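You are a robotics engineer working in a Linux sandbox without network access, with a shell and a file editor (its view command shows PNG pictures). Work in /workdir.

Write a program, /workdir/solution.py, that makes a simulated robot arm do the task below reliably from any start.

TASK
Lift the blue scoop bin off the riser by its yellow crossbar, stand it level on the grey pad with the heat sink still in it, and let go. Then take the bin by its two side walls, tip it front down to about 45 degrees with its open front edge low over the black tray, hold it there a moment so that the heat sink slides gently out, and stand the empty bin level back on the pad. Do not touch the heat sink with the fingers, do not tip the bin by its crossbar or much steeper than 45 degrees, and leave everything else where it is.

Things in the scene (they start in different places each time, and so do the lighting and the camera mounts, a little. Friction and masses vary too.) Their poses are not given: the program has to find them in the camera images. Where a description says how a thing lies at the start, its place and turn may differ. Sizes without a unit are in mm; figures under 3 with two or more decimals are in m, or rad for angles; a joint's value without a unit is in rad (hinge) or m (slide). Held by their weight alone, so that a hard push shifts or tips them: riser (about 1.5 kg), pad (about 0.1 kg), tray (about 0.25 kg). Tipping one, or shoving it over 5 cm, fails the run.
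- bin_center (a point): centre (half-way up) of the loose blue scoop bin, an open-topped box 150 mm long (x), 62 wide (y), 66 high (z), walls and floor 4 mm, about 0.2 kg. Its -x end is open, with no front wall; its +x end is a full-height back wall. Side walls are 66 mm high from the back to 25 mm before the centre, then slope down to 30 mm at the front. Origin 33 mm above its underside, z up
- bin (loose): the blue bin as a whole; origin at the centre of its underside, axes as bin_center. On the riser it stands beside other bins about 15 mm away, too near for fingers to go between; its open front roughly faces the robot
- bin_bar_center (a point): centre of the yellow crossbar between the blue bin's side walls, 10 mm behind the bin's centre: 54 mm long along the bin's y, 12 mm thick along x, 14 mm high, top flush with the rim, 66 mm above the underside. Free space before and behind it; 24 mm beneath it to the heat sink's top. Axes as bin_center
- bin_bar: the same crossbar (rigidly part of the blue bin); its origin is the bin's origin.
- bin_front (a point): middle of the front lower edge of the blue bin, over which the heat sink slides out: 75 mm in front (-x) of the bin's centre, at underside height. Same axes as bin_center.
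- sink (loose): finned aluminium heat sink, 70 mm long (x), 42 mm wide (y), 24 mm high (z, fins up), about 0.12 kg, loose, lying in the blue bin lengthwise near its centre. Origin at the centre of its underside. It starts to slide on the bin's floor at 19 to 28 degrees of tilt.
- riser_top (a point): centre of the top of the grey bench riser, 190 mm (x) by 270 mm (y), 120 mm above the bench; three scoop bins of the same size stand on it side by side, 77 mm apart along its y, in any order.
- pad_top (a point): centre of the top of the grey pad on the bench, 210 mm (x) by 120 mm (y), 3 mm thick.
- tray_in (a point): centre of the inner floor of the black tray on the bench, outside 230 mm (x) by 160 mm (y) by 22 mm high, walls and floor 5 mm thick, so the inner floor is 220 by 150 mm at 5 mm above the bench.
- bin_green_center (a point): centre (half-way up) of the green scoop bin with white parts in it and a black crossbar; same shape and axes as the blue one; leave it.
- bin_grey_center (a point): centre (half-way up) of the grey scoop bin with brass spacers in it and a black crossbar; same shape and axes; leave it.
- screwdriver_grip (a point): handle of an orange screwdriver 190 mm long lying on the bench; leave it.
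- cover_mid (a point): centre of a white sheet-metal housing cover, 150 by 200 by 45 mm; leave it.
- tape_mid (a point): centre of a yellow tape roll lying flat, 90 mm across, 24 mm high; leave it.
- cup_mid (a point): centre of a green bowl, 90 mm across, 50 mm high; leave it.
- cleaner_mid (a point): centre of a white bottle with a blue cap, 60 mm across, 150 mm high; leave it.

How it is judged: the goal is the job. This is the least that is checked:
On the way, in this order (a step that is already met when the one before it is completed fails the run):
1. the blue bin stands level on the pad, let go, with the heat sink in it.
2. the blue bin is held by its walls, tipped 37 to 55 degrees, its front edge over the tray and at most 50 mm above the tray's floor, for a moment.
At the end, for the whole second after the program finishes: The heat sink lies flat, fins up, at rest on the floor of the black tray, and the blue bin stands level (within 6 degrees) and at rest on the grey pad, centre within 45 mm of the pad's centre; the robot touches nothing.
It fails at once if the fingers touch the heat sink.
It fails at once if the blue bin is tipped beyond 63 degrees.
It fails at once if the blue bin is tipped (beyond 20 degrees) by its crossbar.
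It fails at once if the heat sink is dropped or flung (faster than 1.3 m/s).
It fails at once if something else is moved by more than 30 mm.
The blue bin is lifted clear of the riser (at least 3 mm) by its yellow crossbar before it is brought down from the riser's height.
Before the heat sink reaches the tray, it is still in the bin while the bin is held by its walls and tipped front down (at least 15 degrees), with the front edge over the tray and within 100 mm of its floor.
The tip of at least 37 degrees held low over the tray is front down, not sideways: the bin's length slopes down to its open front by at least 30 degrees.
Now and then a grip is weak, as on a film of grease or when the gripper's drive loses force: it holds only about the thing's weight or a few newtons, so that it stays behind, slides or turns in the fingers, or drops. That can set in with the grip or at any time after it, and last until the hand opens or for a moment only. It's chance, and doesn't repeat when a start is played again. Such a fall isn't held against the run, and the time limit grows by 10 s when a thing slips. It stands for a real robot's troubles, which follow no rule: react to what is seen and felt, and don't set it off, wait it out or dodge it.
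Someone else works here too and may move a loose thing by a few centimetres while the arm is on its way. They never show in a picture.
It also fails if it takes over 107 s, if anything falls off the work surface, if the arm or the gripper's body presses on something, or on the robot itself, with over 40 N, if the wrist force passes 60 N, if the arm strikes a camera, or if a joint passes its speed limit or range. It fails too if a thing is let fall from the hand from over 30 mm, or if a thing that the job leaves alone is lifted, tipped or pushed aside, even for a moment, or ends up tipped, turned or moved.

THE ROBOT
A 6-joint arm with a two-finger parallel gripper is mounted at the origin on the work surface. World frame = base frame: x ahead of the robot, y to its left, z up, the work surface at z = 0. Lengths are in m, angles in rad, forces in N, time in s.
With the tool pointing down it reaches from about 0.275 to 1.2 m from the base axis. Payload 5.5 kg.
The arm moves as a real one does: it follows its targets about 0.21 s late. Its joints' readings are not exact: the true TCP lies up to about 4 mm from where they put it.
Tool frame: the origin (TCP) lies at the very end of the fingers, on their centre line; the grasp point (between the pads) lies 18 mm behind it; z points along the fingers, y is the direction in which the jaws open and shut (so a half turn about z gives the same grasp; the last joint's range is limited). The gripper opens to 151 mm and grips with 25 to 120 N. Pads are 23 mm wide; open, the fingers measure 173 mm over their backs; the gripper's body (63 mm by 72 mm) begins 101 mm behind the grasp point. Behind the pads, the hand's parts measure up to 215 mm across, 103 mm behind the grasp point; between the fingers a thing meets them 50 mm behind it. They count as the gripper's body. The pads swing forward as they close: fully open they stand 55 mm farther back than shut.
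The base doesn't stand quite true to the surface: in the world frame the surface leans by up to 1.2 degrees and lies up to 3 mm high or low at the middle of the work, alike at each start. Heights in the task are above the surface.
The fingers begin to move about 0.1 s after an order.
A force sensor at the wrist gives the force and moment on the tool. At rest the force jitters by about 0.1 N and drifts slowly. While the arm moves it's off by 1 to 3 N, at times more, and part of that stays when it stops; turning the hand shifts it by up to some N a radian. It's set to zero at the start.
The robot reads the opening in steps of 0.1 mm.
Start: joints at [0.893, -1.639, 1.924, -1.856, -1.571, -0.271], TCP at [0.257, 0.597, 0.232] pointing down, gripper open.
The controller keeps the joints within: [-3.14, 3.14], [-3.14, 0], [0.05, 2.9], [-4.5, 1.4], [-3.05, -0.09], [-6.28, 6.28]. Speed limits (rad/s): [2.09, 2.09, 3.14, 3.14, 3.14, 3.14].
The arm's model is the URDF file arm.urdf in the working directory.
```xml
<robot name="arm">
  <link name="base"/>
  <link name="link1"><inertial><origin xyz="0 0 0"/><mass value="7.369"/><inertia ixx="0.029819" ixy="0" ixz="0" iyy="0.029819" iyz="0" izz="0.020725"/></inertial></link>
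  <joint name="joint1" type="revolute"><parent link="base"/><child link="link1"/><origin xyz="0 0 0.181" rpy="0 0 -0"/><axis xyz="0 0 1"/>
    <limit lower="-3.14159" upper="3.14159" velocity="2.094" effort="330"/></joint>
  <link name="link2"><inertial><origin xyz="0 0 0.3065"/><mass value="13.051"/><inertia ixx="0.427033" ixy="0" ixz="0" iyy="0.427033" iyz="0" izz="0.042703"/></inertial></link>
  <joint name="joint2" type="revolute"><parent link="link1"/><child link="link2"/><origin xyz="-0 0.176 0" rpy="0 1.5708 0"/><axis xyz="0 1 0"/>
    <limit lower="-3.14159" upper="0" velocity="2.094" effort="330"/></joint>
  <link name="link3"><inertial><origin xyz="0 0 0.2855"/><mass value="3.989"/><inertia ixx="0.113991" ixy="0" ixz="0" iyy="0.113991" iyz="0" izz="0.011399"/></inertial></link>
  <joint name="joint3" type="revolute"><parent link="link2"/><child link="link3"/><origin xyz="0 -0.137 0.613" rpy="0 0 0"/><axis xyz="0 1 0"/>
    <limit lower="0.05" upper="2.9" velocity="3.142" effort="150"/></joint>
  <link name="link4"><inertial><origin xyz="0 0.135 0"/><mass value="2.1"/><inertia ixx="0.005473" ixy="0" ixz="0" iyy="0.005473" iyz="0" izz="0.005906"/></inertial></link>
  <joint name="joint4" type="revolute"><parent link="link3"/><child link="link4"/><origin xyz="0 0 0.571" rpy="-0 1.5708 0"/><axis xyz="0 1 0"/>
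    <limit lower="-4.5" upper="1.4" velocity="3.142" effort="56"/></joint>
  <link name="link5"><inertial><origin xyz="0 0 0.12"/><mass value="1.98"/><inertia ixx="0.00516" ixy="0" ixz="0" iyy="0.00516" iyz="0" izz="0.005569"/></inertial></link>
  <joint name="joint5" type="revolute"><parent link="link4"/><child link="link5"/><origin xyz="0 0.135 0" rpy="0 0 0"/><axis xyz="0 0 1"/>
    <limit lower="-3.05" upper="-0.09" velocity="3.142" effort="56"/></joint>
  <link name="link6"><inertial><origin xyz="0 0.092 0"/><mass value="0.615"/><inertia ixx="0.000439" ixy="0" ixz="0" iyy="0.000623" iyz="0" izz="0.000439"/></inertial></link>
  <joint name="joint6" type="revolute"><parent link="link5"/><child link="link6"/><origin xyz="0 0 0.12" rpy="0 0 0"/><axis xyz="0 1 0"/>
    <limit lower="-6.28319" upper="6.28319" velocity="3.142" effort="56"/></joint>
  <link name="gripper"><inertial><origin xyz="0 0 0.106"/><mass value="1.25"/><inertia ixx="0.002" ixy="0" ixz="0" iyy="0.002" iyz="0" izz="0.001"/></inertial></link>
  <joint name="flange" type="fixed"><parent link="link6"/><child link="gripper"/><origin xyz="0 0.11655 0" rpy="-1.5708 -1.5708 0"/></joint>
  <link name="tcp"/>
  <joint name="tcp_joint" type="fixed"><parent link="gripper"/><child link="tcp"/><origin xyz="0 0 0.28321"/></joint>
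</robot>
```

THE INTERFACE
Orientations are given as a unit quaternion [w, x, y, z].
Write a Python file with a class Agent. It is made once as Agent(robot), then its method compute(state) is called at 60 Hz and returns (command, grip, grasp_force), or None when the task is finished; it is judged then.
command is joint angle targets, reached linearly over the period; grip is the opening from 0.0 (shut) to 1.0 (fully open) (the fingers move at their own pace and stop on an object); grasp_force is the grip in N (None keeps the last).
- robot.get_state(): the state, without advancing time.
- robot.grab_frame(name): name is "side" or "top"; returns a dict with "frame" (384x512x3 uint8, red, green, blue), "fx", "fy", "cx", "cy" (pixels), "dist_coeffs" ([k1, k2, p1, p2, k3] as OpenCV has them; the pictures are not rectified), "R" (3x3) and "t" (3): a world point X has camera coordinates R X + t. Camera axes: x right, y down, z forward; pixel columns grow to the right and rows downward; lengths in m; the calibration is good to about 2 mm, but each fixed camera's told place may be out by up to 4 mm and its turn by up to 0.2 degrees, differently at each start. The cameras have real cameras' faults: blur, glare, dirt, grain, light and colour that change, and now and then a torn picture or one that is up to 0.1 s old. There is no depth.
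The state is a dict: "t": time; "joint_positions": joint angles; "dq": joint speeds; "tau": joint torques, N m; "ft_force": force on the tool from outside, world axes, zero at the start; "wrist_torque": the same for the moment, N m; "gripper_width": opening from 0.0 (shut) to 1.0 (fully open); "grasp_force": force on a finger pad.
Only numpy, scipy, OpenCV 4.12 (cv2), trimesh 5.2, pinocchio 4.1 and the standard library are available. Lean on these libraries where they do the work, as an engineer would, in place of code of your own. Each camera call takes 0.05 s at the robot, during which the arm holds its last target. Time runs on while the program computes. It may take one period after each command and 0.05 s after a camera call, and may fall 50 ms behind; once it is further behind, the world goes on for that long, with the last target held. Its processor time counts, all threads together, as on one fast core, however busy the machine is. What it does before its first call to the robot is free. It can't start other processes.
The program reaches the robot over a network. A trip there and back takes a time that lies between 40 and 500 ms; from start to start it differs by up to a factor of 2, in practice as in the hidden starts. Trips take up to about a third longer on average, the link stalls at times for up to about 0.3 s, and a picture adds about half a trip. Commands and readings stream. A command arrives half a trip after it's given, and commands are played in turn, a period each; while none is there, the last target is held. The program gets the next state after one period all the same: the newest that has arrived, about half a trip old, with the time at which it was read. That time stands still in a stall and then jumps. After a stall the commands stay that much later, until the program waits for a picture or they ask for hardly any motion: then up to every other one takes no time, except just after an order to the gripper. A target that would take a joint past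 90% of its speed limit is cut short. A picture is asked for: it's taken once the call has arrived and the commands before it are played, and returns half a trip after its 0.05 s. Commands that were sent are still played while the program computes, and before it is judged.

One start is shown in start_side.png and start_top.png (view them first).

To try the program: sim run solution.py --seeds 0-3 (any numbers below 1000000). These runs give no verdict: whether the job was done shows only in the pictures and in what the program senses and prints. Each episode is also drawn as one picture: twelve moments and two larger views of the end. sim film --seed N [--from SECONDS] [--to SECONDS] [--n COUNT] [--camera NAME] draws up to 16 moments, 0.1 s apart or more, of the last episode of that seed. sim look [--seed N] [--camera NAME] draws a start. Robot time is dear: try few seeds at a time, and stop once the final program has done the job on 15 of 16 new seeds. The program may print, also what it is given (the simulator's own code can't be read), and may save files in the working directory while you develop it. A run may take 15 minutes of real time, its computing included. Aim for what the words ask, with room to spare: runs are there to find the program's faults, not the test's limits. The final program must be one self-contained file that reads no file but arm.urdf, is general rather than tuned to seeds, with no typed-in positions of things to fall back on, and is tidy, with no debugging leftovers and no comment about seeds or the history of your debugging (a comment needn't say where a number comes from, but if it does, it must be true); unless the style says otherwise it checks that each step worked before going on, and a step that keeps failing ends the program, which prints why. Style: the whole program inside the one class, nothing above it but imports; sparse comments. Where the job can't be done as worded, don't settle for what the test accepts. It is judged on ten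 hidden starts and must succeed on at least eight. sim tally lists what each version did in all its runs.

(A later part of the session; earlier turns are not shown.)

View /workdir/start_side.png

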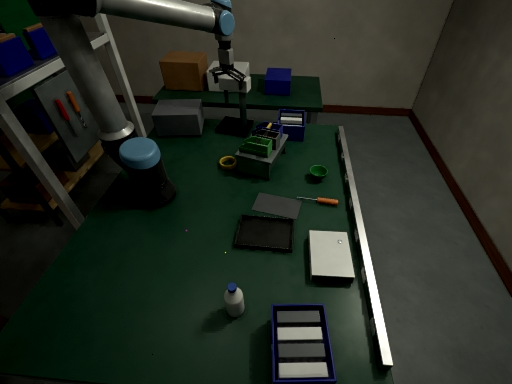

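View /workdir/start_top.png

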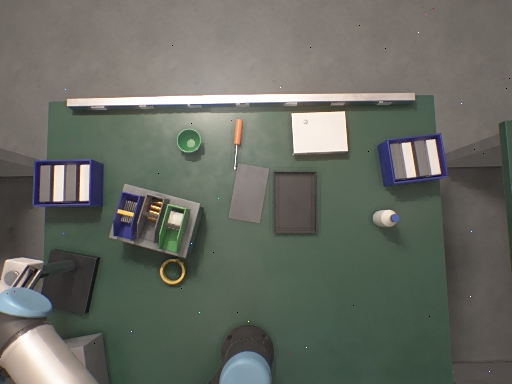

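```bash
cd /workdir; cat > vis.py <<'E'
import cv2, numpy as np, pinocchio as pin
from types import SimpleNamespace
from scipy.optimize import least_squares, approx_fprime
from scipy.spatial.transform import Rotation
class V:
    PAD=(0.210,0.120,0.003); TRAY=(0.230,0.160,0.022); RISER=(0.190,0.270,0.120)
    def __init__(self):
        self.bench=pin.SE3.Identity()
        self.build_bin_model()
    @staticmethod
    def pose(x=0.,y=0.,z=0.,yaw=0.,pitch=0.,roll=0.):
        return pin.SE3(pin.rpy.rpyToMatrix(float(roll),float(pitch),float(yaw)),np.array([x,y,z],float))
    @staticmethod
    def yaw(T): return np.arctan2(T.rotation[1,0],T.rotation[0,0])
    def make_view(self,shots):
        f=shots[0]
        K=np.array([[f['fx'],0,f['cx']],[0,f['fy'],f['cy']],[0,0,1]])
        img=np.mean([s['frame'] for s in shots],axis=0,dtype=np.float32)
        img=cv2.GaussianBlur(cv2.undistort(img,K,np.array(f['dist_coeffs'],float)),(0,0),0.6)
        cam=pin.SE3(np.array(f['R'],float),np.array(f['t'],float))*self.bench
        r,g,b=cv2.split(img); light=(r+g+b)/3
        floor=0.25*float(np.median(light[::4,::4]))+4
        return SimpleNamespace(img=img,P=K@cam.homogeneous[:3],eye=cam.inverse().translation,axis=cam.rotation[2],f=K[0,0],
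            light=np.log(light+floor),green=(g-(r+b)/2)/(light+floor),orange=(r-g)/(light+floor),
            blue=(b-np.maximum(r,g))/(b+floor),yellow=(np.minimum(r,g)-b)/(cv2.blur(light,(21,21))+floor),
            clear=np.ones_like(light))
    @staticmethod
    def project(view,pts):
        h=pts@view.P[:,:3].T+view.P[:,3]
        return h[...,:2]/h[...,2:]
    def scan(self,view,score,z,centre,span,step,yaws):
        n=int(round(span/step)); m=int(0.17/step); size=2*(n+m)
        best=(-np.inf,None)
        for yaw in yaws:
            T=self.pose(centre[0],centre[1],z,yaw)
            o=(0.5-n-m)*step
            H=view.P@T.homogeneous@np.array([[step,0,o],[0,step,o],[0,0,0],[0,0,1]])
            sums={}
            def mean(name,x,y,lx,ly):
                if name not in sums:
                    sums[name]=cv2.integral(cv2.warpPerspective(getattr(view,name),H,(size,size),flags=cv2.INTER_LINEAR|cv2.WARP_INVERSE_MAP,borderMode=cv2.BORDER_REPLICATE),sdepth=cv2.CV_32F)
                x0,x1,y0,y1=(m+round(v/step) for v in (x-lx/2,x+lx/2,y-ly/2,y+ly/2))
                x1,y1=max(x1,x0+1),max(y1,y0+1)
                s=sums[name]; k=2*n+1
                return (s[y1:y1+k,x1:x1+k]-s[y0:y0+k,x1:x1+k]-s[y1:y1+k,x0:x0+k]+s[y0:y0+k,x0:x0+k])/((x1-x0)*(y1-y0))
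            _,peak,_,(i,j)=cv2.minMaxLoc(score(mean))
            if peak>best[0]: best=(peak,T*self.pose((i-n)*step,(j-n)*step))
        return best
    def find(self,view,score,z,centre,span,yaws):
        _,T=self.scan(view,score,z,centre,span,0.005,yaws)
        return self.scan(view,score,z,T.translation,0.012,0.002,self.yaw(T)+np.radians(np.arange(-5,5.1,1)))
    @staticmethod
    def outline(mean,size,w=0.01):
        lx,ly=size[:2]
        steps=[]
        for s in (-1,1):
            steps.append(mean('green',s*(lx+w)/2,0,w,ly)-mean('green',s*(lx-w)/2,0,w,ly))
            steps.append(mean('green',0,s*(ly+w)/2,lx,w)-mean('green',0,s*(ly-w)/2,lx,w))
        return np.mean(np.sqrt(np.clip(steps,0,None)),axis=0)**2+np.min(steps,axis=0)
    def pad_score(self,mean):
        return self.outline(mean,self.PAD)-np.abs(mean('blue',0,0,0.2,0.11)-mean('blue',0,0,0.1,0.05))
    def tray_score(self,mean):
        inner=mean('light',0,0,0.2,0.13); 
        around=(mean('light',0,0,0.27,0.2)*0.054-mean('light',0,0,0.23,0.16)*0.0368)/0.0172
        return self.outline(mean,self.TRAY)-np.clip(inner-around-0.1,0,None)-np.abs(mean('blue',0,0,0.23,0.16)-mean('blue',0,0,0.15,0.1))
    def riser_score(self,mean): return self.outline(mean,self.RISER)
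    @staticmethod
    def driver_score(mean):
        handle=mean('orange',0,0,0.09,0.02)-np.maximum(mean('orange',0,0.025,0.09,0.01),mean('orange',0,-0.025,0.09,0.01))
        shaft=2*mean('light',0.095,0,0.08,0.008)-mean('light',0.095,0,0.08,0.03)*2
        return handle+0.3*np.minimum(shaft,0.5)
    @staticmethod
    def bin_score(mean):
        bar=mean('yellow',0,0,0.012,0.05)-np.maximum(mean('yellow',0.02,0,0.01,0.05),mean('yellow',-0.02,0,0.01,0.05))
        body=np.minimum(mean('blue',0.04,0,0.05,0.06),mean('blue',-0.045,0,0.06,0.06))-np.maximum(mean('blue',0,0.07,0.15,0.02),mean('blue',0,-0.07,0.15,0.02))
        return np.sqrt(np.clip(bar,0,None)*np.clip(body,0,None))
    def build_bin_model(self):
        def box(x,y,z): return [(a,b,c) for a in x for b in y for c in z]
        def wall(y): return [(a,b,c) for a,c in ((-75,0),(75,0),(75,66),(-25,66),(-75,30)) for b in y]
        parts=dict(floor=box((-75,75),(-31,31),(0,4)),left=wall((27,31)),right=wall((-31,-27)),back=box((71,75),(-31,31),(0,66)),
                   bar=box((4,16),(-27,27),(52,66)),sink=box((-35,35),(-21,21),(4,28)))
        self.parts={k:np.array(v)/1000 for k,v in parts.items()}
    def draw_bin(self,view,T,corner,size,loaded):
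        """coverage of blue, yellow, sink"""
        S=4
        eye=T.actInv(view.eye)
        near=[k for k,on in (('left',eye[1]>0.027),('right',eye[1]<-0.027),('back',eye[0]>0.071)) if on]
        order=[k for k in ('floor','left','right','back') if k not in near]+['sink']*loaded+['bar']+near
        P=SimpleNamespace(P=view.P@T.homogeneous)
        im=np.zeros((size*S,size*S,3),np.uint8)
        for k in order:
            uv=((self.project(P,self.parts[k])-corner+0.5)*S-0.5)*16
            cv2.fillConvexPoly(im,cv2.convexHull(uv.astype(np.int32)),{'bar':(0,255,0),'sink':(0,0,255)}.get(k,(255,0,0)),shift=4)
        im=cv2.resize(im,(size,size),interpolation=cv2.INTER_AREA).astype(np.float32)/255
        return cv2.GaussianBlur(im,(0,0),0.9)
    def fit_bin(self,views,place,sigma,loaded):
        """place(params)->pose"""
        n=len(sigma); x=np.zeros(n+2*(len(views)-1)); T=place(x[:n]); size=76
        patches=[]
        for v in views:
            corner=np.round(self.project(v,T.act(np.array([0,0,0.033])))-size/2).astype(int)
            cut=lambda a:cv2.getRectSubPix(a,(size,size),tuple(map(float,corner+(size-1)/2)))
            c=self.draw_bin(v,T,corner,size,loaded); body=(c.sum(2)>0.5).astype(np.uint8)
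            w=cv2.dilate(body,np.ones((11,11),np.uint8))*cut(v.clear)>0.5
            wy=(cv2.dilate((c[...,1]>0.2).astype(np.uint8),np.ones((9,9),np.uint8))*cv2.dilate(body,np.ones((3,3),np.uint8))*cut(v.clear))>0.5
            patches.append((v,corner,np.clip(cut(v.blue),0,None),w,cut(v.yellow),wy))
        def regress(A,b):
            A=np.column_stack([A,np.ones(len(b))]); b=(b-b.mean())/(b.std()+1e-6)
            return b-A@np.linalg.solve(A.T@A+1e-3*np.eye(A.shape[1]),A.T@b)
        def res(x,parts=False):
            T=place(x[:n]*sigma); out=[]
            for i,(v,corner,blue,w,yellow,wy) in enumerate(patches):
                c=self.draw_bin(v,T,corner+(x[n+2*i-2:n+2*i] if i else 0),size,loaded)
                out+=[regress(c[w][:,[0,2]],blue[w]),regress(c[wy],yellow[wy])]
            return out if parts else np.concatenate(out+[x])
        eps=np.r_[0.0015/np.array(sigma),np.full(len(x)-n,0.4)]; 
        eps[2]=0.02/sigma[2]
        jac=lambda x:(approx_fprime(x,res,eps)+approx_fprime(x,res,-eps))/2
        sol=least_squares(res,x,jac,max_nfev=10,xtol=1e-2,ftol=1e-3)
        return place(sol.x[:n]*sigma),[1-np.mean(r**2) for r in res(sol.x,True)]
E
cat > tv.py <<'E'
import pickle,glob,sys,time
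from vis import *
cv2.setNumThreads(1)
caps=[pickle.load(open(p,'rb')) for p in sorted(glob.glob('data/cap*.pkl'))]
a=V(); tiles=[]
for s in range(80):
    f=dict(caps[0][0]); f['frame']=cv2.imread(f'looks/top_{s}.png')[...,::-1]
    t0=time.time()
    v=a.make_view([f]); c=v.eye-v.axis*v.eye[2]/v.axis[2]
    half=np.radians(np.arange(-90,90,6))
    sp,P=a.find(v,a.pad_score,0.003,c,0.55,half); st,T=a.find(v,a.tray_score,0.02,c,0.55,half)
    sd,D=a.find(v,a.driver_score,0.012,P.translation,0.3,np.radians(np.arange(0,360,8)))
    sb,B=a.find(v,a.bin_score,0.186,c,0.55,np.radians(np.arange(-80,81,10)))
    t1=time.time()
    B0=B*a.pose(-0.01,0,-0.066)
    B,q=a.fit_bin([v],lambda p:B0*a.pose(p[0],p[1],0,p[2]),np.array([.02,.02,.2]),True)
    t2=time.time()
    sr,R=a.find(v,a.riser_score,0.12,B.translation,0.1,a.yaw(B)+np.radians(np.arange(-12,13,4)))
    rel=R.actInv(B); rp=R.actInv(P)
    print(s,'pad %.2f tray %.2f drv %.2f bin %.2f riser %.2f'%(sp,st,sd,sb,sr),np.round(q,2),'rel',np.round(rel.translation[:2]*1000),round(np.degrees(a.yaw(rel)),1),'d',np.round(B0.actInv(B).translation[:2]*1e3),'t %.2f %.2f'%(t1-t0,t2-t1),np.round(np.r_[B.translation[:2],P.translation[:2],T.translation[:2]],2))
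    im=cv2.resize(f['frame'][...,::-1].copy(),None,fx=2,fy=2,interpolation=cv2.INTER_CUBIC)
    def poly(X,pts,col):
        uv=a.project(v,np.array([X.act(np.array(p,float)) for p in pts]))*2+.5
        cv2.polylines(im,[(uv*16).astype(np.int32)],True,col,1,cv2.LINE_AA,4)
    rect=lambda s,z=0:[(s[0]/2*i,s[1]/2*j,z) for i,j in((1,1),(1,-1),(-1,-1),(-1,1))]
    poly(P,rect(a.PAD),(0,255,255));poly(T,rect(a.TRAY),(0,0,255));poly(R,rect(a.RISER),(255,0,255));poly(D,[(-.048,0,0),(.142,0,0)],(255,0,0))
    poly(B,[(-.075,.031,.03),(-.025,.031,.066),(.075,.031,.066),(.075,-.031,.066),(-.025,-.031,.066),(-.075,-.031,.03)],(255,255,255))
    t=im[200:540,160:760].copy();cv2.putText(t,str(s),(5,20),0,.7,(255,255,255),2);tiles.append(cv2.resize(t,None,fx=.62,fy=.62,interpolation=cv2.INTER_AREA))
for k in range(2): cv2.imwrite(f'/tmp/a{k}.png',np.vstack([np.hstack(tiles[40*k+i:40*k+i+5]) for i in range(0,40,5)]))
E
OMP_NUM_THREADS=1 python tv.py
```

View /tmp/a0.png

View /tmp/a1.png

```text
0 pad 0.13 tray 0.13 drv 0.62 bin 0.44 riser 0.10 [0.69 0.88] rel [-5. 85.] 2.0 d [0. 2.] t 0.36 0.04 [ 0.54  0.3   0.47 -0.1   0.56 -0.31]
1 pad 0.15 tray 0.13 drv 0.61 bin 0.50 riser 0.17 [0.75 0.85] rel [-5.  8.] 1.0 d [1. 9.] t 0.33 0.03 [ 0.45  0.29  0.47 -0.11  0.53 -0.36]
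2 pad 0.19 tray 0.17 drv 0.68 bin 0.38 riser 0.17 [0.64 0.85] rel [ 2. 85.] -3.0 d [2. 5.] t 0.30 0.02 [ 0.6   0.34  0.53  0.02  0.54 -0.21]
3 pad 0.18 tray 0.17 drv 0.63 bin 0.41 riser 0.07 [0.72 0.92] rel [  2. -78.] -10.0 d [1. 6.] t 0.32 0.03 [ 0.57  0.16  0.53 -0.16  0.41 -0.34]
4 pad 0.17 tray 0.15 drv 0.71 bin 0.57 riser 0.17 [0.62 0.87] rel [3. 5.] 1.0 d [ 2. -0.] t 0.32 0.03 [ 0.55  0.25  0.66 -0.07  0.47 -0.3 ]
5 pad 0.14 tray 0.13 drv 0.56 bin 0.34 riser 0.16 [0.75 0.87] rel [-8. 85.] 0.0 d [3. 3.] t 0.31 0.02 [ 0.57  0.34  0.55  0.03  0.46 -0.27]
6 pad 0.16 tray 0.13 drv 0.71 bin 0.48 riser 0.19 [0.74 0.92] rel [ 4. 83.] 2.0 d [2. 4.] t 0.29 0.03 [ 0.54  0.36  0.57 -0.03  0.54  0.36]
7 pad 0.16 tray 0.16 drv 0.55 bin 0.44 riser 0.09 [0.8  0.92] rel [-15. -81.] -12.0 d [3. 6.] t 0.27 0.02 [ 0.53  0.15  0.57 -0.06  0.4  -0.29]
8 pad 0.20 tray 0.15 drv 0.53 bin 0.57 riser 0.20 [0.8  0.92] rel [-8. 85.] 1.0 d [2. 4.] t 0.28 0.02 [ 0.59  0.36  0.46 -0.06  0.38 -0.25]
9 pad 0.14 tray 0.14 drv 0.40 bin 0.35 riser 0.08 [0.73 0.8 ] rel [7. 3.] 1.0 d [1. 2.] t 0.28 0.02 [ 0.63  0.19  0.66 -0.04  0.44 -0.2 ]
10 pad 0.17 tray 0.14 drv 0.57 bin 0.46 riser 0.19 [0.73 0.89] rel [-3. 83.] 1.0 d [1. 6.] t 0.28 0.03 [ 0.65  0.29  0.48 -0.01  0.55 -0.26]
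11 pad 0.08 tray 0.03 drv 0.10 bin 0.19 riser 0.05 [0.72 0.93] rel [  8. -75.] 1.0 d [2. 3.] t 0.29 0.03 [ 0.43  0.28  0.42  0.31  0.4  -0.39]
12 pad 0.19 tray 0.15 drv 0.58 bin 0.52 riser 0.14 [0.62 0.84] rel [-2.  5.] -1.0 d [ 2. -2.] t 0.29 0.02 [ 0.64  0.23  0.61 -0.02  0.52 -0.27]
13 pad 0.10 tray 0.12 drv 0.65 bin 0.43 riser 0.06 [0.67 0.84] rel [-45.  82.] 0.0 d [1. 4.] t 0.29 0.02 [ 0.58  0.31  0.48  0.06  0.46 -0.31]
14 pad 0.14 tray 0.11 drv 0.30 bin 0.48 riser 0.13 [0.73 0.87] rel [ 2. 83.] 1.0 d [1. 5.] t 0.28 0.03 [ 0.6   0.37  0.51 -0.04  0.48 -0.35]
15 pad 0.17 tray 0.12 drv 0.33 bin 0.54 riser 0.15 [0.75 0.92] rel [-2. 85.] 0.0 d [1. 3.] t 0.28 0.03 [ 0.52  0.32  0.43  0.02  0.49 -0.17]
16 pad 0.17 tray 0.07 drv 0.59 bin 0.62 riser 0.11 [0.69 0.81] rel [  1. -52.] 1.0 d [0. 4.] t 0.30 0.03 [ 0.49  0.32  0.52 -0.06  0.51  0.38]
17 pad 0.17 tray 0.09 drv 0.66 bin 0.42 riser 0.13 [0.81 0.88] rel [-10. -70.] 0.0 d [2. 5.] t 0.28 0.02 [ 0.54  0.2   0.47 -0.18  0.46 -0.38]
18 pad 0.17 tray 0.14 drv 0.47 bin 0.32 riser 0.15 [0.73 0.9 ] rel [  6. -72.] 1.0 d [1. 4.] t 0.29 0.03 [ 0.52  0.18  0.67  0.07  0.55 -0.27]
19 pad 0.16 tray 0.11 drv 0.73 bin 0.58 riser 0.10 [0.78 0.82] rel [ -18. -109.] -9.0 d [0. 6.] t 0.30 0.04 [ 0.54  0.34  0.59 -0.    0.39 -0.24]
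20 pad 0.18 tray 0.14 drv 0.69 bin 0.49 riser 0.20 [0.83 0.91] rel [ 4. 85.] 1.0 d [-0.  2.] t 0.30 0.03 [ 0.48  0.34  0.65  0.07  0.41 -0.17]
21 pad 0.16 tray 0.17 drv 0.49 bin 0.36 riser 0.09 [0.8 0.9] rel [83. 89.] -11.0 d [2. 5.] t 0.27 0.03 [ 0.61  0.15  0.54 -0.03  0.37 -0.35]
22 pad 0.09 tray 0.10 drv 0.56 bin 0.46 riser 0.19 [0.66 0.88] rel [-12.  83.] 2.0 d [2. 5.] t 0.27 0.03 [ 0.5   0.38  0.54  0.23  0.51 -0.31]
23 pad 0.17 tray 0.16 drv 0.55 bin 0.40 riser 0.15 [0.7  0.94] rel [-13. -72.] -1.0 d [1. 1.] t 0.28 0.01 [ 0.57  0.2   0.65  0.02  0.46 -0.15]
24 pad 0.20 tray 0.19 drv 0.76 bin 0.52 riser 0.06 [0.61 0.94] rel [ 9. 83.] -5.0 d [1. 3.] t 0.27 0.02 [ 0.5   0.31  0.58 -0.06  0.41 -0.35]
25 pad 0.16 tray 0.12 drv 0.62 bin 0.51 riser 0.15 [0.72 0.89] rel [-11.  80.] 1.0 d [1. 3.] t 0.30 0.02 [0.48 0.36 0.6  0.03 0.46 0.35]
26 pad 0.17 tray 0.12 drv 0.61 bin 0.42 riser 0.17 [0.88 0.96] rel [  8. -73.] 1.0 d [2. 5.] t 0.29 0.02 [ 0.59  0.2   0.59  0.21  0.56 -0.38]
27 pad 0.18 tray 0.18 drv 0.63 bin 0.58 riser 0.18 [0.82 0.89] rel [10.  8.] -1.0 d [ 2. -1.] t 0.28 0.02 [ 0.5   0.29  0.57 -0.05  0.51 -0.43]
28 pad 0.17 tray 0.13 drv 0.70 bin 0.41 riser 0.07 [0.82 0.94] rel [  5. -52.] 0.0 d [ 2. -2.] t 0.28 0.02 [ 0.52  0.18  0.56 -0.    0.41 -0.4 ]
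29 pad 0.18 tray 0.15 drv 0.64 bin 0.40 riser 0.16 [0.69 0.92] rel [ 11. -68.] 1.0 d [0. 6.] t 0.32 0.03 [ 0.51  0.16  0.44 -0.19  0.52 -0.39]
30 pad 0.17 tray 0.14 drv 0.73 bin 0.59 riser 0.08 [0.79 0.94] rel [ 6. 23.] -1.0 d [0. 1.] t 0.29 0.02 [ 0.51  0.22  0.52 -0.06  0.37 -0.23]
31 pad 0.13 tray 0.09 drv 0.58 bin 0.33 riser 0.07 [0.83 0.88] rel [  4. -82.] -7.0 d [-0.  4.] t 0.27 0.03 [ 0.57  0.12  0.46 -0.11  0.52 -0.4 ]
32 pad 0.14 tray 0.12 drv 0.63 bin 0.40 riser 0.11 [0.72 0.93] rel [ 6. 83.] 1.0 d [2. 4.] t 0.30 0.02 [ 0.61  0.34  0.6  -0.07  0.5  -0.34]
33 pad 0.13 tray 0.14 drv 0.64 bin 0.47 riser 0.07 [0.79 0.9 ] rel [-13.  86.] -6.0 d [3. 2.] t 0.31 0.02 [ 0.54  0.15  0.69 -0.02  0.42 -0.26]
34 pad 0.18 tray 0.15 drv 0.59 bin 0.54 riser 0.19 [0.62 0.92] rel [-2. 80.] -0.0 d [0. 4.] t 0.28 0.04 [ 0.46  0.4   0.63 -0.04  0.46 -0.35]
35 pad 0.13 tray 0.10 drv 0.63 bin 0.58 riser 0.12 [0.77 0.93] rel [   1. -110.] -8.0 d [2. 6.] t 0.29 0.03 [ 0.6   0.27  0.6  -0.17  0.41 -0.36]
36 pad 0.14 tray 0.11 drv 0.40 bin 0.37 riser 0.11 [0.84 0.94] rel [  1. -72.] 1.0 d [0. 2.] t 0.30 0.02 [ 0.46  0.18  0.6   0.05  0.59 -0.27]
37 pad 0.17 tray 0.12 drv 0.30 bin 0.15 riser 0.09 [0.35 0.71] rel [-11.  85.] 5.0 d [  0. -10.] t 0.32 0.06 [ 0.46  0.42  0.5  -0.14  0.35 -0.37]
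38 pad 0.20 tray 0.17 drv 0.46 bin 0.67 riser 0.15 [0.86 0.92] rel [8. 5.] -1.0 d [1. 1.] t 0.30 0.03 [ 0.53  0.17  0.59 -0.05  0.41 -0.22]
39 pad 0.10 tray 0.13 drv 0.52 bin 0.52 riser 0.12 [0.76 0.93] rel [13. 83.] -2.0 d [1. 1.] t 0.30 0.02 [ 0.58  0.33  0.41 -0.14  0.55  0.31]
40 pad 0.15 tray 0.14 drv 0.32 bin 0.47 riser 0.12 [0.64 0.87] rel [ 1. 83.] -1.0 d [1. 5.] t 0.28 0.03 [ 0.59  0.32  0.44 -0.02  0.52 -0.25]
41 pad 0.11 tray 0.05 drv 0.31 bin 0.35 riser 0.11 [0.78 0.94] rel [  4. -72.] 1.0 d [0. 2.] t 0.28 0.02 [ 0.52  0.19  0.53  0.2   0.56 -0.24]
42 pad 0.14 tray 0.10 drv 0.59 bin 0.48 riser 0.08 [0.83 0.94] rel [-10.  22.] -3.0 d [0. 5.] t 0.28 0.02 [ 0.6   0.23  0.55 -0.04  0.53 -0.28]
43 pad 0.16 tray 0.13 drv 0.71 bin 0.51 riser 0.06 [0.66 0.9 ] rel [18. 25.] -13.0 d [2. 3.] t 0.28 0.02 [ 0.49  0.16  0.62 -0.07  0.46 -0.3 ]
44 pad 0.17 tray 0.14 drv 0.63 bin 0.38 riser 0.05 [0.6  0.87] rel [10.  8.] -1.0 d [1. 6.] t 0.30 0.03 [ 0.49  0.26  0.56 -0.07  0.41 -0.3 ]
45 pad 0.17 tray 0.13 drv 0.53 bin 0.46 riser 0.17 [0.64 0.84] rel [-0.  8.] 0.0 d [1. 3.] t 0.31 0.03 [ 0.57  0.21  0.59 -0.14  0.54 -0.41]
46 pad 0.19 tray 0.16 drv 0.73 bin 0.58 riser 0.08 [0.79 0.91] rel [ 7. 80.] 0.0 d [1. 8.] t 0.31 0.03 [ 0.62  0.33  0.59  0.02  0.46 -0.33]
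47 pad 0.16 tray 0.13 drv 0.60 bin 0.49 riser 0.12 [0.58 0.82] rel [  9. -50.] 1.0 d [1. 9.] t 0.33 0.03 [ 0.59  0.33  0.56 -0.05  0.49 -0.3 ]
48 pad 0.18 tray 0.15 drv 0.64 bin 0.49 riser 0.07 [0.53 0.91] rel [ 8. 85.] -1.0 d [2. 3.] t 0.32 0.03 [ 0.51  0.28  0.57 -0.05  0.57 -0.25]
49 pad 0.17 tray 0.16 drv 0.66 bin 0.52 riser 0.14 [0.7  0.91] rel [ 2. 83.] -0.0 d [1. 2.] t 0.30 0.03 [ 0.49  0.26  0.45 -0.06  0.42 -0.24]
50 pad 0.18 tray 0.15 drv 0.44 bin 0.46 riser 0.14 [0.87 0.96] rel [   1. -104.] 3.0 d [1. 1.] t 0.31 0.02 [ 0.56  0.28  0.5   0.02  0.43 -0.21]
51 pad 0.17 tray 0.16 drv 0.75 bin 0.41 riser 0.07 [0.46 0.86] rel [-7.  5.] 0.0 d [ 2. -0.] t 0.30 0.02 [ 0.5   0.23  0.55 -0.16  0.46 -0.35]
52 pad 0.21 tray 0.11 drv 0.63 bin 0.72 riser 0.08 [0.69 0.9 ] rel [ 2. 10.] 1.0 d [2. 5.] t 0.28 0.03 [ 0.47  0.37  0.5   0.03  0.49 -0.36]
53 pad 0.16 tray 0.09 drv 0.64 bin 0.57 riser 0.19 [0.77 0.87] rel [-6. 83.] 1.0 d [3. 6.] t 0.28 0.03 [ 0.64  0.34  0.63 -0.11  0.53 -0.35]
54 pad 0.15 tray 0.14 drv 0.36 bin 0.40 riser 0.15 [0.63 0.79] rel [-12.   5.] 0.0 d [-1. -0.] t 0.28 0.02 [ 0.47  0.23  0.48 -0.1   0.52 -0.32]
55 pad 0.16 tray 0.15 drv 0.46 bin 0.37 riser 0.06 [0.77 0.88] rel [-13.   3.] 0.0 d [3. 6.] t 0.28 0.02 [ 0.63  0.24  0.48  0.03  0.54 -0.16]
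56 pad 0.16 tray 0.14 drv 0.26 bin 0.25 riser 0.07 [0.35 0.44] rel [-38.  23.] 4.0 d [-5. 12.] t 0.29 0.05 [ 0.59  0.45  0.52 -0.17  0.59 -0.4 ]
57 pad 0.16 tray 0.13 drv 0.72 bin 0.50 riser 0.05 [0.75 0.91] rel [-5. 87.] 1.0 d [0. 6.] t 0.29 0.02 [ 0.59  0.23  0.61 -0.05  0.5  -0.27]
58 pad 0.12 tray 0.10 drv 0.53 bin 0.50 riser 0.16 [0.68 0.92] rel [-1. 82.] -1.0 d [-1.  3.] t 0.28 0.03 [ 0.56  0.3   0.51 -0.02  0.53  0.29]
59 pad 0.15 tray 0.10 drv 0.58 bin 0.46 riser 0.07 [0.78 0.85] rel [-18.   8.] 11.0 d [2. 9.] t 0.29 0.04 [ 0.54  0.35  0.52 -0.11  0.53 -0.36]
60 pad 0.15 tray 0.09 drv 0.51 bin 0.41 riser 0.11 [0.87 0.95] rel [ -2. -70.] 1.0 d [1. 0.] t 0.29 0.02 [ 0.48  0.19  0.5   0.03  0.53 -0.23]
61 pad 0.13 tray 0.15 drv 0.48 bin 0.57 riser 0.07 [0.88 0.92] rel [ 4. 85.] -2.0 d [1. 6.] t 0.31 0.03 [ 0.47  0.31  0.45  0.28  0.54 -0.29]
62 pad 0.15 tray 0.13 drv 0.68 bin 0.50 riser 0.17 [0.79 0.87] rel [5. 5.] 1.0 d [2. 4.] t 0.31 0.04 [ 0.59  0.24  0.6  -0.04  0.42 -0.17]
63 pad 0.17 tray 0.17 drv 0.55 bin 0.54 riser 0.18 [0.68 0.89] rel [-2. 85.] -1.0 d [-0.  7.] t 0.31 0.03 [ 0.48  0.39  0.63 -0.07  0.41 -0.27]
64 pad 0.15 tray 0.11 drv 0.46 bin 0.33 riser 0.11 [0.73 0.93] rel [  7. -73.] 0.0 d [3. 3.] t 0.30 0.02 [ 0.61  0.24  0.62  0.26  0.43 -0.3 ]
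65 pad 0.20 tray 0.18 drv 0.31 bin 0.48 riser 0.13 [0.86 0.95] rel [  5. -57.] -4.0 d [2. 2.] t 0.32 0.02 [ 0.53  0.31  0.52  0.33  0.44 -0.21]
66 pad 0.17 tray 0.15 drv 0.65 bin 0.54 riser 0.20 [0.86 0.94] rel [-1. 83.] 1.0 d [0. 3.] t 0.29 0.02 [ 0.54  0.28  0.63 -0.05  0.55 -0.27]
67 pad 0.17 tray 0.15 drv 0.79 bin 0.47 riser 0.11 [0.74 0.93] rel [-10.  83.] -2.0 d [1. 3.] t 0.30 0.02 [ 0.41  0.37  0.57 -0.05  0.41 -0.3 ]
68 pad 0.15 tray 0.11 drv 0.67 bin 0.38 riser 0.18 [0.4  0.92] rel [ 7. 82.] -2.0 d [  0. -11.] t 0.33 0.05 [ 0.51  0.37  0.51 -0.04  0.55  0.46]
69 pad 0.18 tray 0.16 drv 0.70 bin 0.46 riser 0.18 [0.73 0.92] rel [  7. -70.] -0.0 d [1. 1.] t 0.32 0.01 [ 0.48  0.1   0.66 -0.01  0.57 -0.24]
70 pad 0.16 tray 0.13 drv 0.59 bin 0.40 riser 0.12 [0.93 0.97] rel [-12. -55.] -2.0 d [1. 1.] t 0.30 0.02 [ 0.65  0.21  0.49 -0.06  0.43 -0.23]
71 pad 0.19 tray 0.17 drv 0.71 bin 0.36 riser 0.13 [0.66 0.88] rel [-1. 83.] 1.0 d [1. 1.] t 0.31 0.03 [ 0.6   0.26  0.56 -0.16  0.6  -0.38]
72 pad 0.06 tray 0.06 drv 0.53 bin 0.27 riser 0.06 [0.64 0.87] rel [ 4. 85.] -1.0 d [1. 7.] t 0.32 0.03 [ 0.43  0.41  0.59  0.05  0.38 -0.22]
73 pad 0.19 tray 0.15 drv 0.40 bin 0.42 riser 0.06 [0.9  0.97] rel [  4. -80.] -10.0 d [1. 2.] t 0.29 0.02 [ 0.54  0.13  0.48 -0.1   0.54 -0.36]
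74 pad 0.16 tray 0.14 drv 0.33 bin 0.54 riser 0.12 [0.8 0.8] rel [10.  7.] 7.0 d [-0.  1.] t 0.31 0.02 [ 0.47  0.32  0.41 -0.05  0.34 -0.33]
75 pad 0.12 tray 0.13 drv 0.56 bin 0.59 riser 0.16 [0.74 0.93] rel [ 7. 82.] 2.0 d [1. 1.] t 0.29 0.02 [0.4  0.3  0.62 0.03 0.39 0.27]
76 pad 0.06 tray 0.08 drv 0.45 bin 0.31 riser 0.09 [0.73 0.88] rel [-10.  27.] 1.0 d [1. 5.] t 0.28 0.03 [0.66 0.25 0.62 0.24 0.71 0.31]
77 pad 0.18 tray 0.16 drv 0.58 bin 0.40 riser 0.12 [0.73 0.89] rel [-12. -72.] -2.0 d [2. 3.] t 0.26 0.02 [ 0.54  0.16  0.6  -0.14  0.55 -0.39]
78 pad 0.16 tray 0.15 drv 0.53 bin 0.32 riser 0.07 [0.84 0.87] rel [ -19. -101.] -6.0 d [3. 5.] t 0.27 0.03 [ 0.62  0.27  0.49 -0.07  0.57 -0.28]
79 pad 0.19 tray 0.14 drv 0.59 bin 0.62 riser 0.08 [0.73 0.94] rel [-12.  88.] 1.0 d [2. 2.] t 0.31 0.02 [ 0.59  0.15  0.43 -0.13  0.5  -0.36]
```

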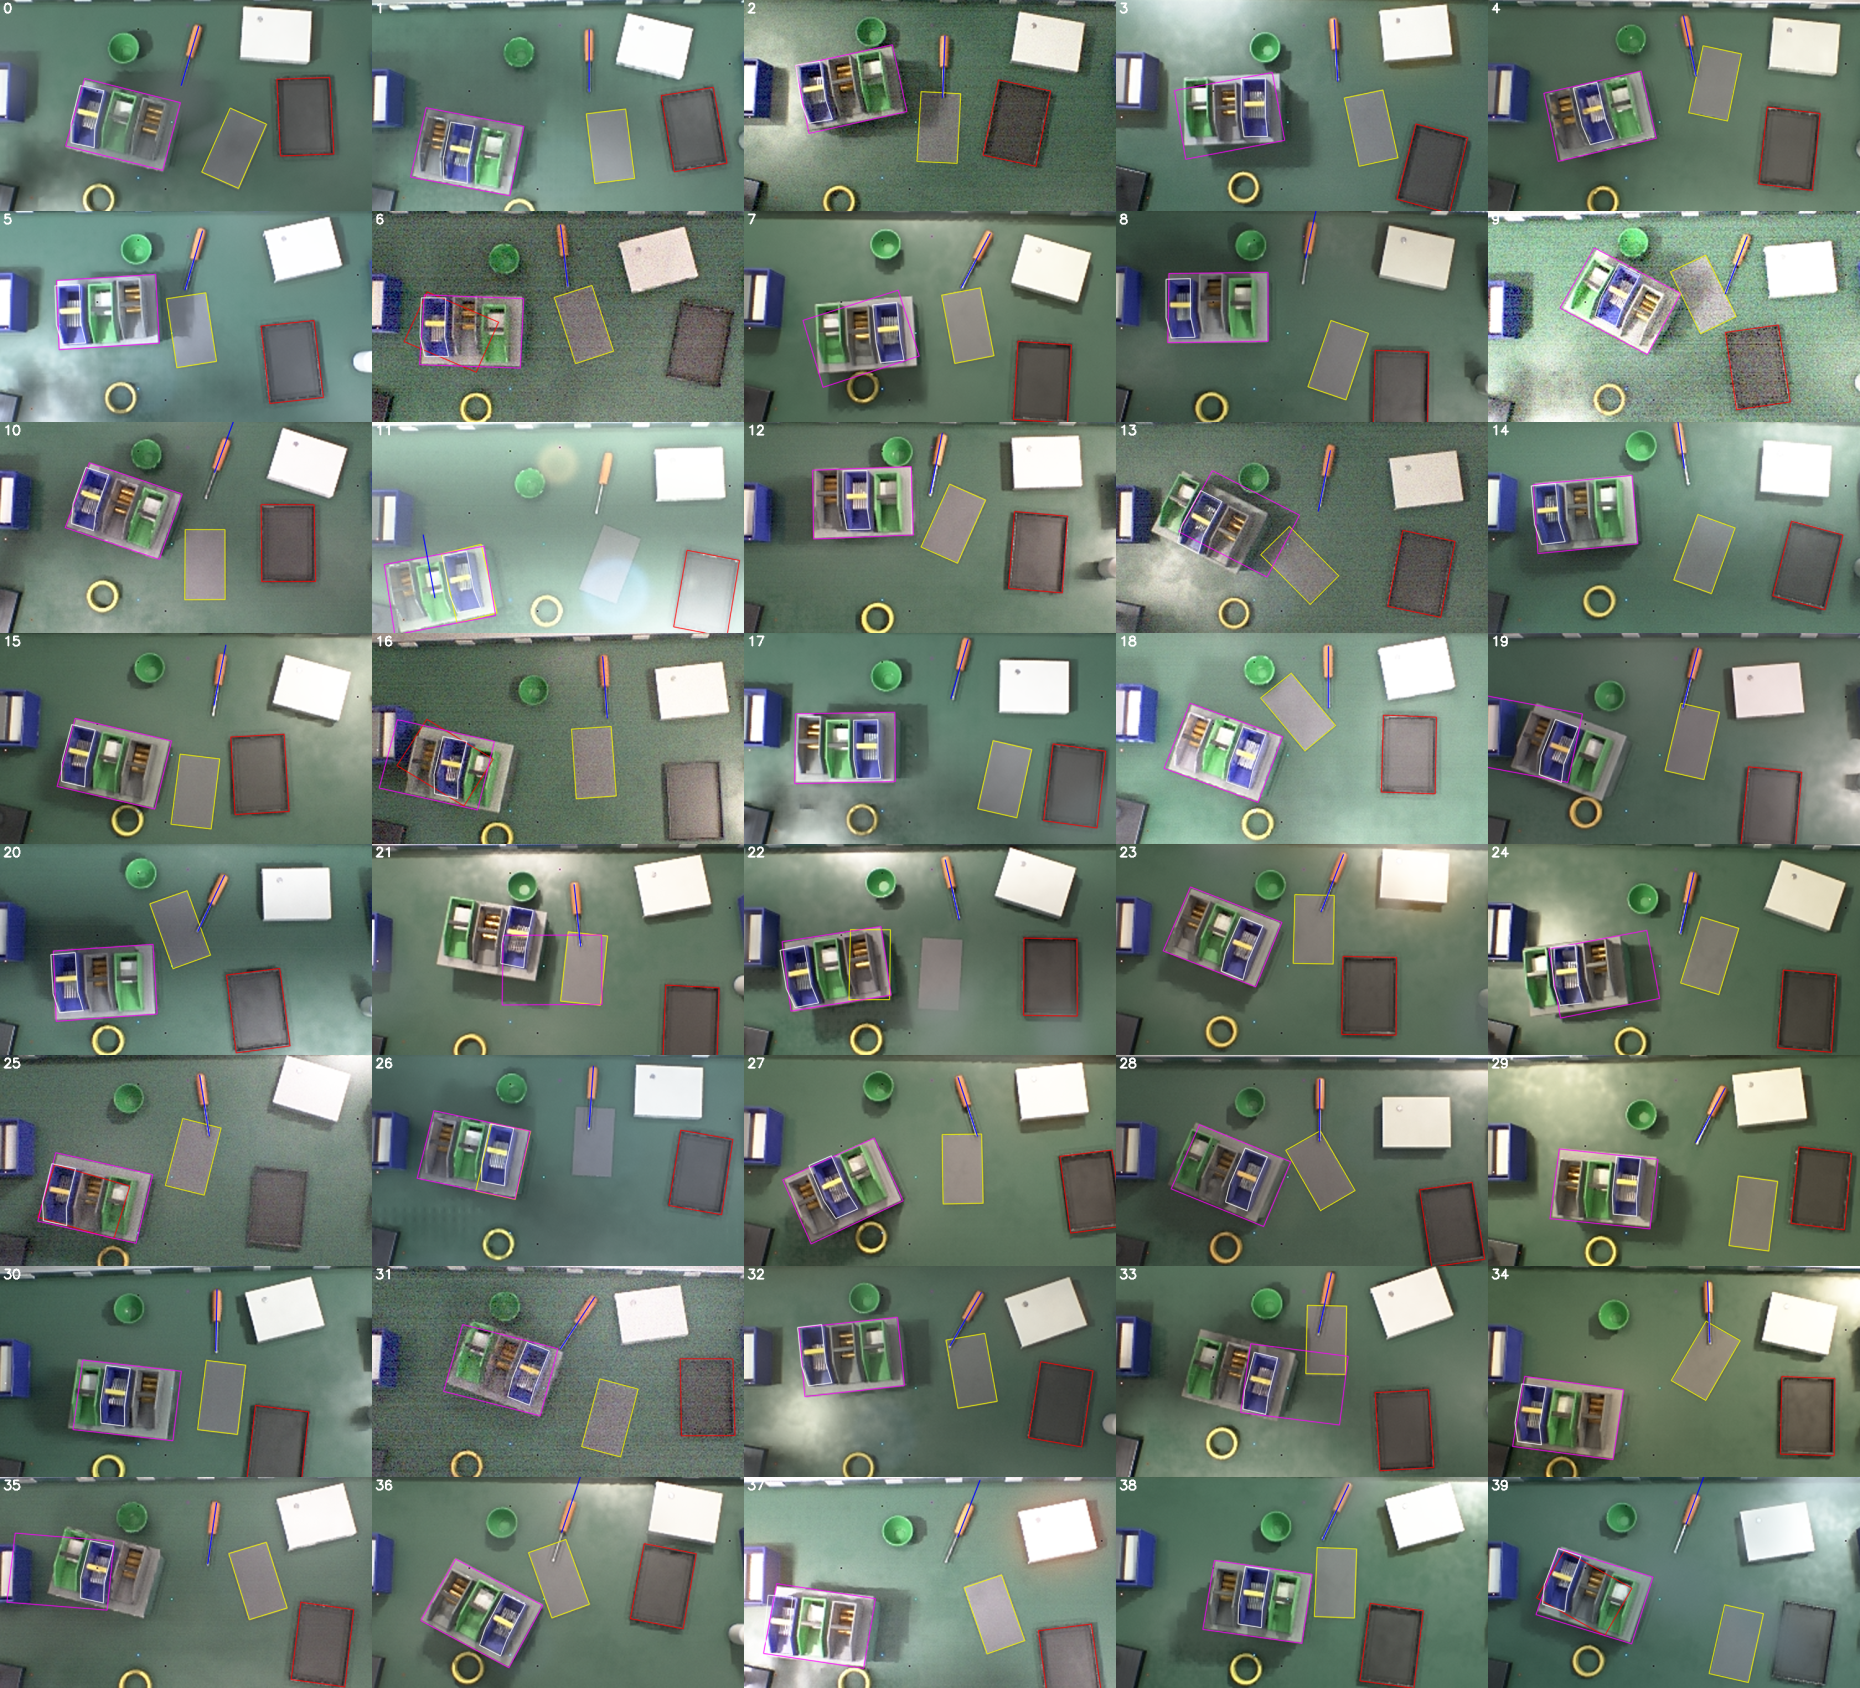

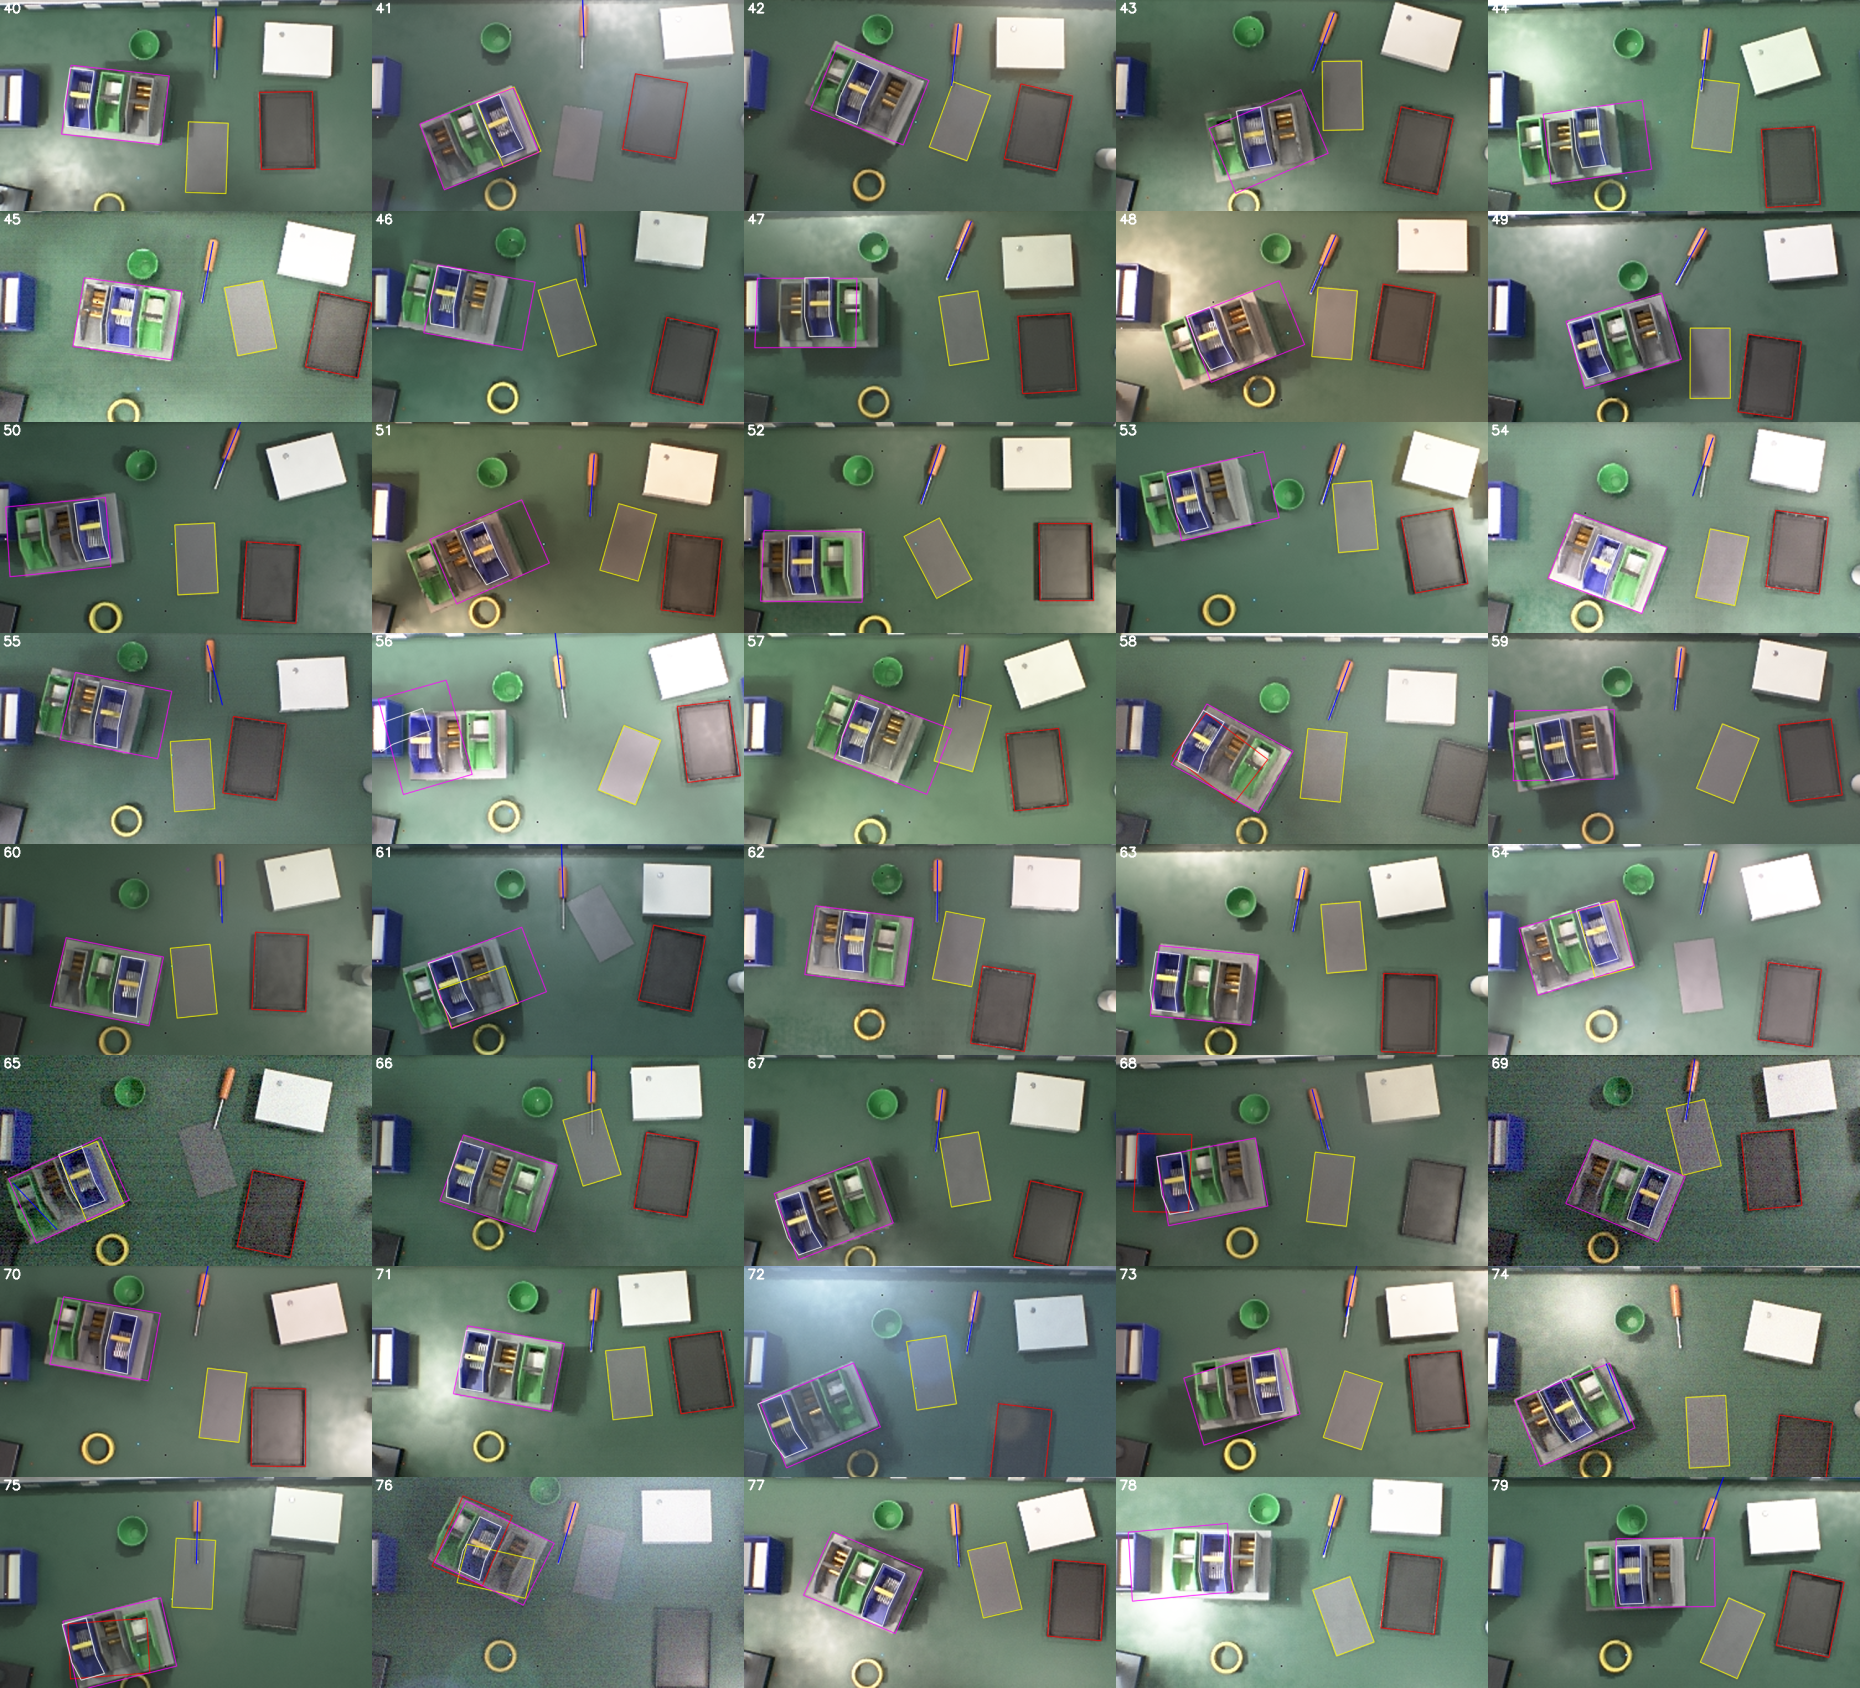

